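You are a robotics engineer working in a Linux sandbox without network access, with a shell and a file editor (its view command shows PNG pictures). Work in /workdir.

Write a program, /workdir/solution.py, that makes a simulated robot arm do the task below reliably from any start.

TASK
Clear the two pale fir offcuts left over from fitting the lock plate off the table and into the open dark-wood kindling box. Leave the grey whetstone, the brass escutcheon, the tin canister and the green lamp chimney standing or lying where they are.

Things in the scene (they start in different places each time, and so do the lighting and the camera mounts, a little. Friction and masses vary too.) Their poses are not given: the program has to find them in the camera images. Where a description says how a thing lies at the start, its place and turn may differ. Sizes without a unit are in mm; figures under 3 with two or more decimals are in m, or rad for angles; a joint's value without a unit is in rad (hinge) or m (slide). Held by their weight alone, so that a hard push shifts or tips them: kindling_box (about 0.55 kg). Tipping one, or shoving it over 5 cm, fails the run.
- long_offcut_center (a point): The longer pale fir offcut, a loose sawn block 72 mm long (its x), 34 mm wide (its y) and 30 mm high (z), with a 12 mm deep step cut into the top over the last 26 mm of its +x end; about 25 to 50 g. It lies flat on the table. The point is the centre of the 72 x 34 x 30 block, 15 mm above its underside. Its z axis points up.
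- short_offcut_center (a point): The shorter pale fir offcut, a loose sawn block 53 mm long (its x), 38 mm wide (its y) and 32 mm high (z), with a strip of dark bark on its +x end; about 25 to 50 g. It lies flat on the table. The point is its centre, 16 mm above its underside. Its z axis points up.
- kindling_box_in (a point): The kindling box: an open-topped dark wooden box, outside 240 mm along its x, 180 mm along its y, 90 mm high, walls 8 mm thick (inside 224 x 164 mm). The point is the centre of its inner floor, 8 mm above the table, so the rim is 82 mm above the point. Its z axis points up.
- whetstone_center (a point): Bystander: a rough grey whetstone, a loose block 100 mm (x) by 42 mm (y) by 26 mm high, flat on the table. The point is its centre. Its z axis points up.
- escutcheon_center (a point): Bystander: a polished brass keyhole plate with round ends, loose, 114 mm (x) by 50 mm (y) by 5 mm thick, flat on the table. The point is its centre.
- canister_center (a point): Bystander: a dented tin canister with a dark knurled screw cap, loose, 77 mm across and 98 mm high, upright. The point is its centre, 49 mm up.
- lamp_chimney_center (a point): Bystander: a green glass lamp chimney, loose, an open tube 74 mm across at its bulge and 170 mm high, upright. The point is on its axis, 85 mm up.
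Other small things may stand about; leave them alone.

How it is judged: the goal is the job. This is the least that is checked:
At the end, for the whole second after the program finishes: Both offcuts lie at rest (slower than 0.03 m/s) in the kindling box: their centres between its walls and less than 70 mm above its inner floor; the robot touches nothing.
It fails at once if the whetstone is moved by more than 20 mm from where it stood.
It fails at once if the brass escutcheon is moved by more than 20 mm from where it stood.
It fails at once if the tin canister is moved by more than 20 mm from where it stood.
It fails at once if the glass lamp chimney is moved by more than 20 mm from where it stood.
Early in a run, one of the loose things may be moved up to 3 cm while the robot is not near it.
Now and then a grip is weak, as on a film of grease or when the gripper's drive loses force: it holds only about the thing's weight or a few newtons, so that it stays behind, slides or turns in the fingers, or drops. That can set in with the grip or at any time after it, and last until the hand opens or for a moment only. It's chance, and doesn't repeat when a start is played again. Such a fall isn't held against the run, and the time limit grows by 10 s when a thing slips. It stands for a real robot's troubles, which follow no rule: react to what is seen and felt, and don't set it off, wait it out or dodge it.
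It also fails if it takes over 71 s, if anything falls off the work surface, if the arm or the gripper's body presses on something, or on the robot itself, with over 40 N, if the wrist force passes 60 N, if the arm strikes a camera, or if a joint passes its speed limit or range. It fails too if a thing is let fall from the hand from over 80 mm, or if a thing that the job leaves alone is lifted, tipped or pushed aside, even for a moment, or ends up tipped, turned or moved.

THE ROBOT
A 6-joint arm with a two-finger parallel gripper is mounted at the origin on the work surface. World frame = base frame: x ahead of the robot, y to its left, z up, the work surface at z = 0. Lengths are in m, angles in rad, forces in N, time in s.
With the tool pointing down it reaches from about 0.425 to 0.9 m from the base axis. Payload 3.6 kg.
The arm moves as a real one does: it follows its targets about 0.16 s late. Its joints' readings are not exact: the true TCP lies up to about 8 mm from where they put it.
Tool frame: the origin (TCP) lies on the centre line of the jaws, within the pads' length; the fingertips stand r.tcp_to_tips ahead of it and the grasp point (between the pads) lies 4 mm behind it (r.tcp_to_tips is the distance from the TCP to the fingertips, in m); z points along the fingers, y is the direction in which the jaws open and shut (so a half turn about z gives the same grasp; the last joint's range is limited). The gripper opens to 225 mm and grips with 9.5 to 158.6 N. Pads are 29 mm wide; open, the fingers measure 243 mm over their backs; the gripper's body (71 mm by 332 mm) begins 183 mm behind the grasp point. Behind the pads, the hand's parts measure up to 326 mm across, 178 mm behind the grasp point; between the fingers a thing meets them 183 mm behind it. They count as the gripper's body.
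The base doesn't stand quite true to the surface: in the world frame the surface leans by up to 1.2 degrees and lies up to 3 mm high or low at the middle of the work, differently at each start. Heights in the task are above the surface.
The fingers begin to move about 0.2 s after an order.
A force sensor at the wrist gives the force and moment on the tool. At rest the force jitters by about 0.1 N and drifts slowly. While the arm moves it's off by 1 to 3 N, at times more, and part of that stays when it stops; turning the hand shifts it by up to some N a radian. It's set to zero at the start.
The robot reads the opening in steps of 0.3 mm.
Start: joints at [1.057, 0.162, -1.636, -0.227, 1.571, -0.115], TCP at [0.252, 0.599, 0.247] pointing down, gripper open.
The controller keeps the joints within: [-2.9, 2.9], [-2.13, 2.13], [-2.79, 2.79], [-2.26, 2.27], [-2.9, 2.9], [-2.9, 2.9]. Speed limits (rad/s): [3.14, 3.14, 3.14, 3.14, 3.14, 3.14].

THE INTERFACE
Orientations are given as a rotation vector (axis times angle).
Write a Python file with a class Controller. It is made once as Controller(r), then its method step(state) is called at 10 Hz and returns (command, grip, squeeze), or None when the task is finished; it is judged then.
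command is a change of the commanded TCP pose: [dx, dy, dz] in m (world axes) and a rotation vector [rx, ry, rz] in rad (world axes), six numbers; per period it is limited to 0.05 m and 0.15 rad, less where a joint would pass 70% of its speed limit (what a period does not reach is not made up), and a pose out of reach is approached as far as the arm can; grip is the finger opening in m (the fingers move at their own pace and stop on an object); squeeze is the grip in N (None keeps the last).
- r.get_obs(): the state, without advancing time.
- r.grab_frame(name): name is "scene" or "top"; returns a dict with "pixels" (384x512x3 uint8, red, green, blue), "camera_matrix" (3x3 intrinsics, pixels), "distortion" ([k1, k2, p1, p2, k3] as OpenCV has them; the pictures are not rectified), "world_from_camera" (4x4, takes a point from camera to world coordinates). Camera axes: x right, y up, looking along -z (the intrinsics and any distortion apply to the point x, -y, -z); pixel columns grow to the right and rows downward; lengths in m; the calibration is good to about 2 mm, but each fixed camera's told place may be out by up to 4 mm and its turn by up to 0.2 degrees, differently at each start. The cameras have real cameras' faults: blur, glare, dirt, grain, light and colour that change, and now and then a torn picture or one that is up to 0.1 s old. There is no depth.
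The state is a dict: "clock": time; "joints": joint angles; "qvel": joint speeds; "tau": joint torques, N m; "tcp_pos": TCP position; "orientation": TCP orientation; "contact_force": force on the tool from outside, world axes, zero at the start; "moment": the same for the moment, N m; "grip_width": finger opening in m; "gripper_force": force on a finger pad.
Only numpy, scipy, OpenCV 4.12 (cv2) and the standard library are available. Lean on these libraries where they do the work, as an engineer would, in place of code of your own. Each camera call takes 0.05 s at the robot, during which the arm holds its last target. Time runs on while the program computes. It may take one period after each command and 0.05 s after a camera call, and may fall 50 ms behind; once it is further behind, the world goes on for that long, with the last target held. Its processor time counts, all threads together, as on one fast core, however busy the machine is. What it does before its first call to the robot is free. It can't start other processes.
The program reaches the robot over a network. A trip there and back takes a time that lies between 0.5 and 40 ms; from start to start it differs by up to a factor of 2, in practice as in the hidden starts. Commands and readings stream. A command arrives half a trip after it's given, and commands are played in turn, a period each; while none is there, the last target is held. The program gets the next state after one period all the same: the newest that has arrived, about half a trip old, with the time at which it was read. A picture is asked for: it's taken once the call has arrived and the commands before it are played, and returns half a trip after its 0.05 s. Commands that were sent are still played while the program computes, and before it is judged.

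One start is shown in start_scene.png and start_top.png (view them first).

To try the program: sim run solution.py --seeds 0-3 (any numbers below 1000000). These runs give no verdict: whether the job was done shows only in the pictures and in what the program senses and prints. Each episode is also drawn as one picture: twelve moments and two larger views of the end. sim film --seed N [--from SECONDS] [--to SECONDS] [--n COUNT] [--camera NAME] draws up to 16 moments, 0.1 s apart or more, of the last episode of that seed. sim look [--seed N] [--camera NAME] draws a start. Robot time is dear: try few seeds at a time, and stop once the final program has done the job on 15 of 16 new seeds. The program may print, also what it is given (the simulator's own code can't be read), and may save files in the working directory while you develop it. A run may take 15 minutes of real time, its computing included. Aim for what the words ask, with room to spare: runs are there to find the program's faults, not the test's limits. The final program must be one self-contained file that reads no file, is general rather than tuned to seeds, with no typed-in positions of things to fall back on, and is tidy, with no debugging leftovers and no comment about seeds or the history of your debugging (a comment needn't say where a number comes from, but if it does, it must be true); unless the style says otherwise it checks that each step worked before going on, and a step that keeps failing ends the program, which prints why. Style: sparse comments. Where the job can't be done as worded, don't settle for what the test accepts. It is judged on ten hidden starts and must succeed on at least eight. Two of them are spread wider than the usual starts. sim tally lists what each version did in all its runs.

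View /workdir/start_scene.png

View /workdir/start_top.png

```bash
cd /workdir; ls -la; sim --help; sim run --help; sim look --help; sim film --help; nproc; python3 -V
```

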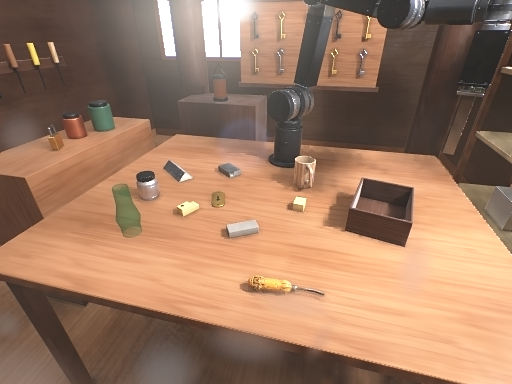

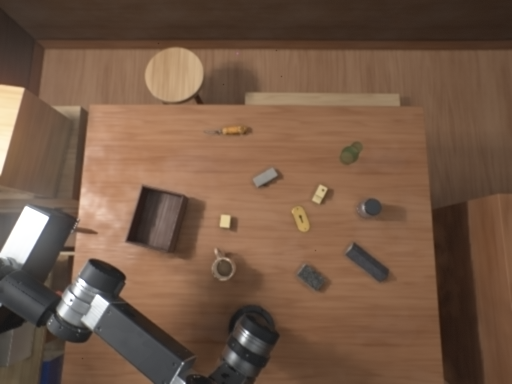

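```text
total 420
drwxr-xr-x  3 agent agent   4096 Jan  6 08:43 .
drwxr-xr-x 23 root  root    4096 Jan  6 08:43 ..
drwxr-xr-x  2 agent agent   4096 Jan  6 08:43 pics
-rw-r--r--  1 agent agent 223000 Jan  1  1970 start_scene.png
-rw-r--r--  1 agent agent 191610 Jan  1  1970 start_top.png
usage: sim [-h] {run,look,film,tally} ...

positional arguments:
  {run,look,film,tally}

options:
  -h, --help            show this help message and exit
usage: sim run [-h] [--seeds SEEDS] [--film] program

positional arguments:
  program

options:
  -h, --help     show this help message and exit
  --seeds SEEDS
  --film
usage: sim look [-h] [--seed SEED] [--camera CAMERA]

options:
  -h, --help       show this help message and exit
  --seed SEED
  --camera CAMERA
usage: sim film [-h] [--seed SEED] [--from START] [--to STOP] [--n N]
                [--camera CAMERA]

options:
  -h, --help       show this help message and exit
  --seed SEED
  --from START
  --to STOP
  --n N
  --camera CAMERA
4
Python 3.13.15
```

```bash
cd /workdir; for s in 0 1 2; do sim look --seed $s; done; ls -la pics; sim tally; python3 -c "import cv2,scipy,numpy;print(cv2.__version__,scipy.__version__,numpy.__version__)"; pip list 2>/dev/null
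```

```text
picture: /workdir/pics/look_1.png
picture: /workdir/pics/look_2.png
picture: /workdir/pics/look_3.png
total 936
drwxr-xr-x 2 agent agent   4096 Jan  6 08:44 .
drwxr-xr-x 3 agent agent   4096 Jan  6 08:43 ..
-rw-r--r-- 1 agent agent 451636 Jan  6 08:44 look_1.png
-rw-r--r-- 1 agent agent 250336 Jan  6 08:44 look_2.png
-rw-r--r-- 1 agent agent 237645 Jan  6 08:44 look_3.png
no runs yet
4.12.0 1.16.1 2.3.5
```

View /workdir/pics/look_1.png

View /workdir/pics/look_2.png

View /workdir/pics/look_3.png

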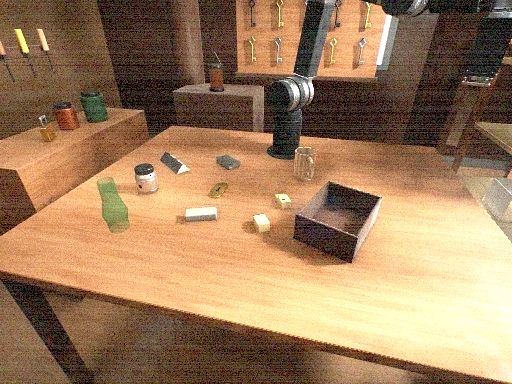

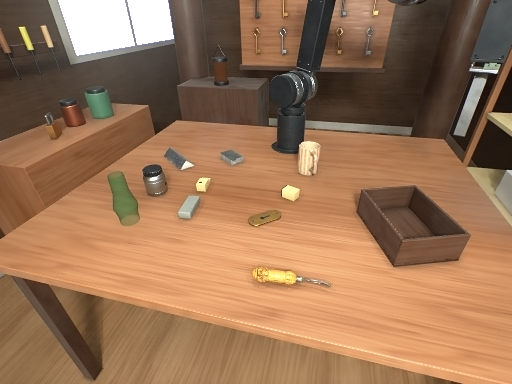

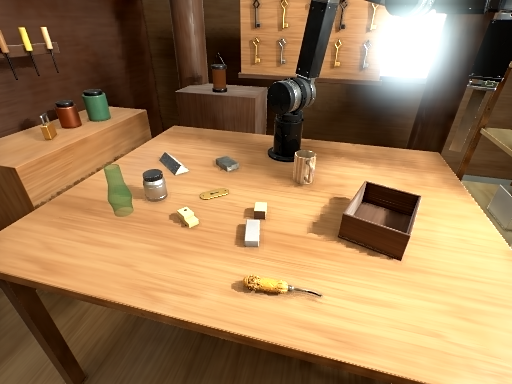

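```bash
cd /workdir; mkdir -p data; cat > cap.py <<'E'
import numpy as np, pickle, glob, time
class Controller:
    def __init__(s,r):
        s.r=r
    def step(s,st):
        r=s.r
        fr={'top':[],'scene':[]}
        for i in range(4):
            for n in fr: fr[n].append(r.grab_frame(n))
        k=len(glob.glob('/workdir/data/c*.pkl'))
        fn='/workdir/data/c%d.pkl'%int(time.time()*1000)
        pickle.dump((fr,st),open(fn,'wb'))
        print(fn,st,r.tcp_to_tips,[a for a in dir(r) if a[0]!='_'], r.get_obs()['clock'])
        for n in fr: print({k:v for k,v in fr[n][0].items() if k!='pixels'})
        return None
E
sim run cap.py --seeds 0-1; ls data pics
```

```text
seed 0: ran (1.82 s)
  peaks (forces smoothed over 0.04 s; joint_speed as a share of its limit): {'wrist_N': 0.3, 'joint_speed': 0.0}
  printed:
    /workdir/data/c1799225127875.pkl {'clock': 0.0, 'joints': array([ 1.05669305,  0.16184033, -1.6362805 , -0.22642229,  1.57080693,
           -0.11532398]), 'qvel': array([ 0.00121799, -0.00046448, -0.00267817, -0.00127966, -0.00120226,
            0.00033289]), 'tau': array([-1.75368655e-01, -6.02265193e+01,  4.59161406e+01, -1.11048178e+01,
           -7.07019499e-02,  2.35980140e-02]), 'tcp_pos': array([0.25226453, 0.59877336, 0.24604203]), 'orientation': array([ 2.61709966e+00,  1.73720493e+00, -1.27048142e-03]), 'contact_force': array([0., 0., 0.]), 'moment': array([-7.41473489e-05, -1.04327689e-03,  6.31089039e-04]), 'gripper_force': 0.0, 'grip_width': 0.22479600000000002} 0.008 ['Unreachable', 'get_obs', 'grab_frame', 'tcp_to_tips'] 0.5083
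    {'camera_matrix': array([[341.14133333,   0.        , 255.5       ],
           [  0.        , 341.14133333, 191.5       ],
           [  0.        ,   0.        ,   1.        ]]), 'distortion': array([-0.05,  0.06,  0.  ,  0.  ,  0.  ]), 'world_from_camera': array([[ 0.01238658,  0.98793107, -0.15439808,  0.31714247],
           [-0.9998709 ,  0.01065691, -0.01202532, -0.04284891],
           [-0.01023478,  0.1545271 ,  0.98793554,  1.41961483],
           [ 0.        ,  0.        ,  0.        ,  1.        ]])}
    {'camera_matrix': array([[278.93333333,   0.        , 255.76666667],
           [  0.        , 278.93333333, 191.76666667],
           [  0.        ,   0.        ,   1.        ]]), 'distortion': array([0., 0., 0., 0., 0.]), 'world_from_camera': array([[-0.22771334, -0.50587164,  0.83200993,  1.29952129],
           [ 0.97357141, -0.13361622,  0.18521719,  0.142401  ],
           [ 0.0174739 ,  0.85219751,  0.52292836,  0.56295016],
           [ 0.        ,  0.        ,  0.        ,  1.        ]])}
seed 1: ran (1.76 s)
  peaks (forces smoothed over 0.04 s; joint_speed as a share of its limit): {'wrist_N': 0.28, 'joint_speed': 0.0}
  printed:
    /workdir/data/c1799225127738.pkl {'clock': 0.0, 'joints': array([ 1.05671091,  0.16184631, -1.63630617, -0.22643152,  1.5708149 ,
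           -0.11529461]), 'qvel': array([-0.00043374,  0.00026723, -0.00236046, -0.0007099 ,  0.00195213,
            0.00160244]), 'tau': array([-7.82334184e-01, -5.92313246e+01,  4.09392744e+01, -1.11779277e+01,
           -4.37483911e-02,  5.46816515e-02]), 'tcp_pos': array([0.25224704, 0.598772  , 0.2460256 ]), 'orientation': array([ 2.61710707e+00,  1.73718815e+00, -1.30753567e-03]), 'contact_force': array([0., 0., 0.]), 'moment': array([0.01209217, 0.00806098, 0.00455646]), 'gripper_force': 0.0, 'grip_width': 0.22479600000000002} 0.008 ['Unreachable', 'get_obs', 'grab_frame', 'tcp_to_tips'] 0.4583
    {'camera_matrix': array([[341.14133333,   0.        , 255.5       ],
           [  0.        , 341.14133333, 191.5       ],
           [  0.        ,   0.        ,   1.        ]]), 'distortion': array([-0.05,  0.06,  0.  ,  0.  ,  0.  ]), 'world_from_camera': array([[ 0.01450225,  0.98966579, -0.14265802,  0.34169798],
           [-0.99959673,  0.01783323,  0.02209851, -0.00558948],
           [ 0.02441419,  0.14228001,  0.98952531,  1.40363784],
           [ 0.        ,  0.        ,  0.        ,  1.        ]])}
    {'camera_matrix': array([[278.93333333,   0.        , 255.76666667],
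           [  0.        , 278.93333333, 191.76666667],
           [  0.        ,   0.        ,   1.        ]]), 'distortion': array([0., 0., 0., 0., 0.]), 'world_from_camera': array([[-0.25071424, -0.51791915,  0.81786437,  1.29179668],
           [ 0.96794837, -0.12122316,  0.21995657,  0.16943205],
           [-0.01477562,  0.84679673,  0.53171138,  0.54814431],
           [ 0.        ,  0.        ,  0.        ,  1.        ]])}
2 run
data:
c1799225127738.pkl
c1799225127875.pkl

pics:
look_1.png
look_2.png
look_3.png
```

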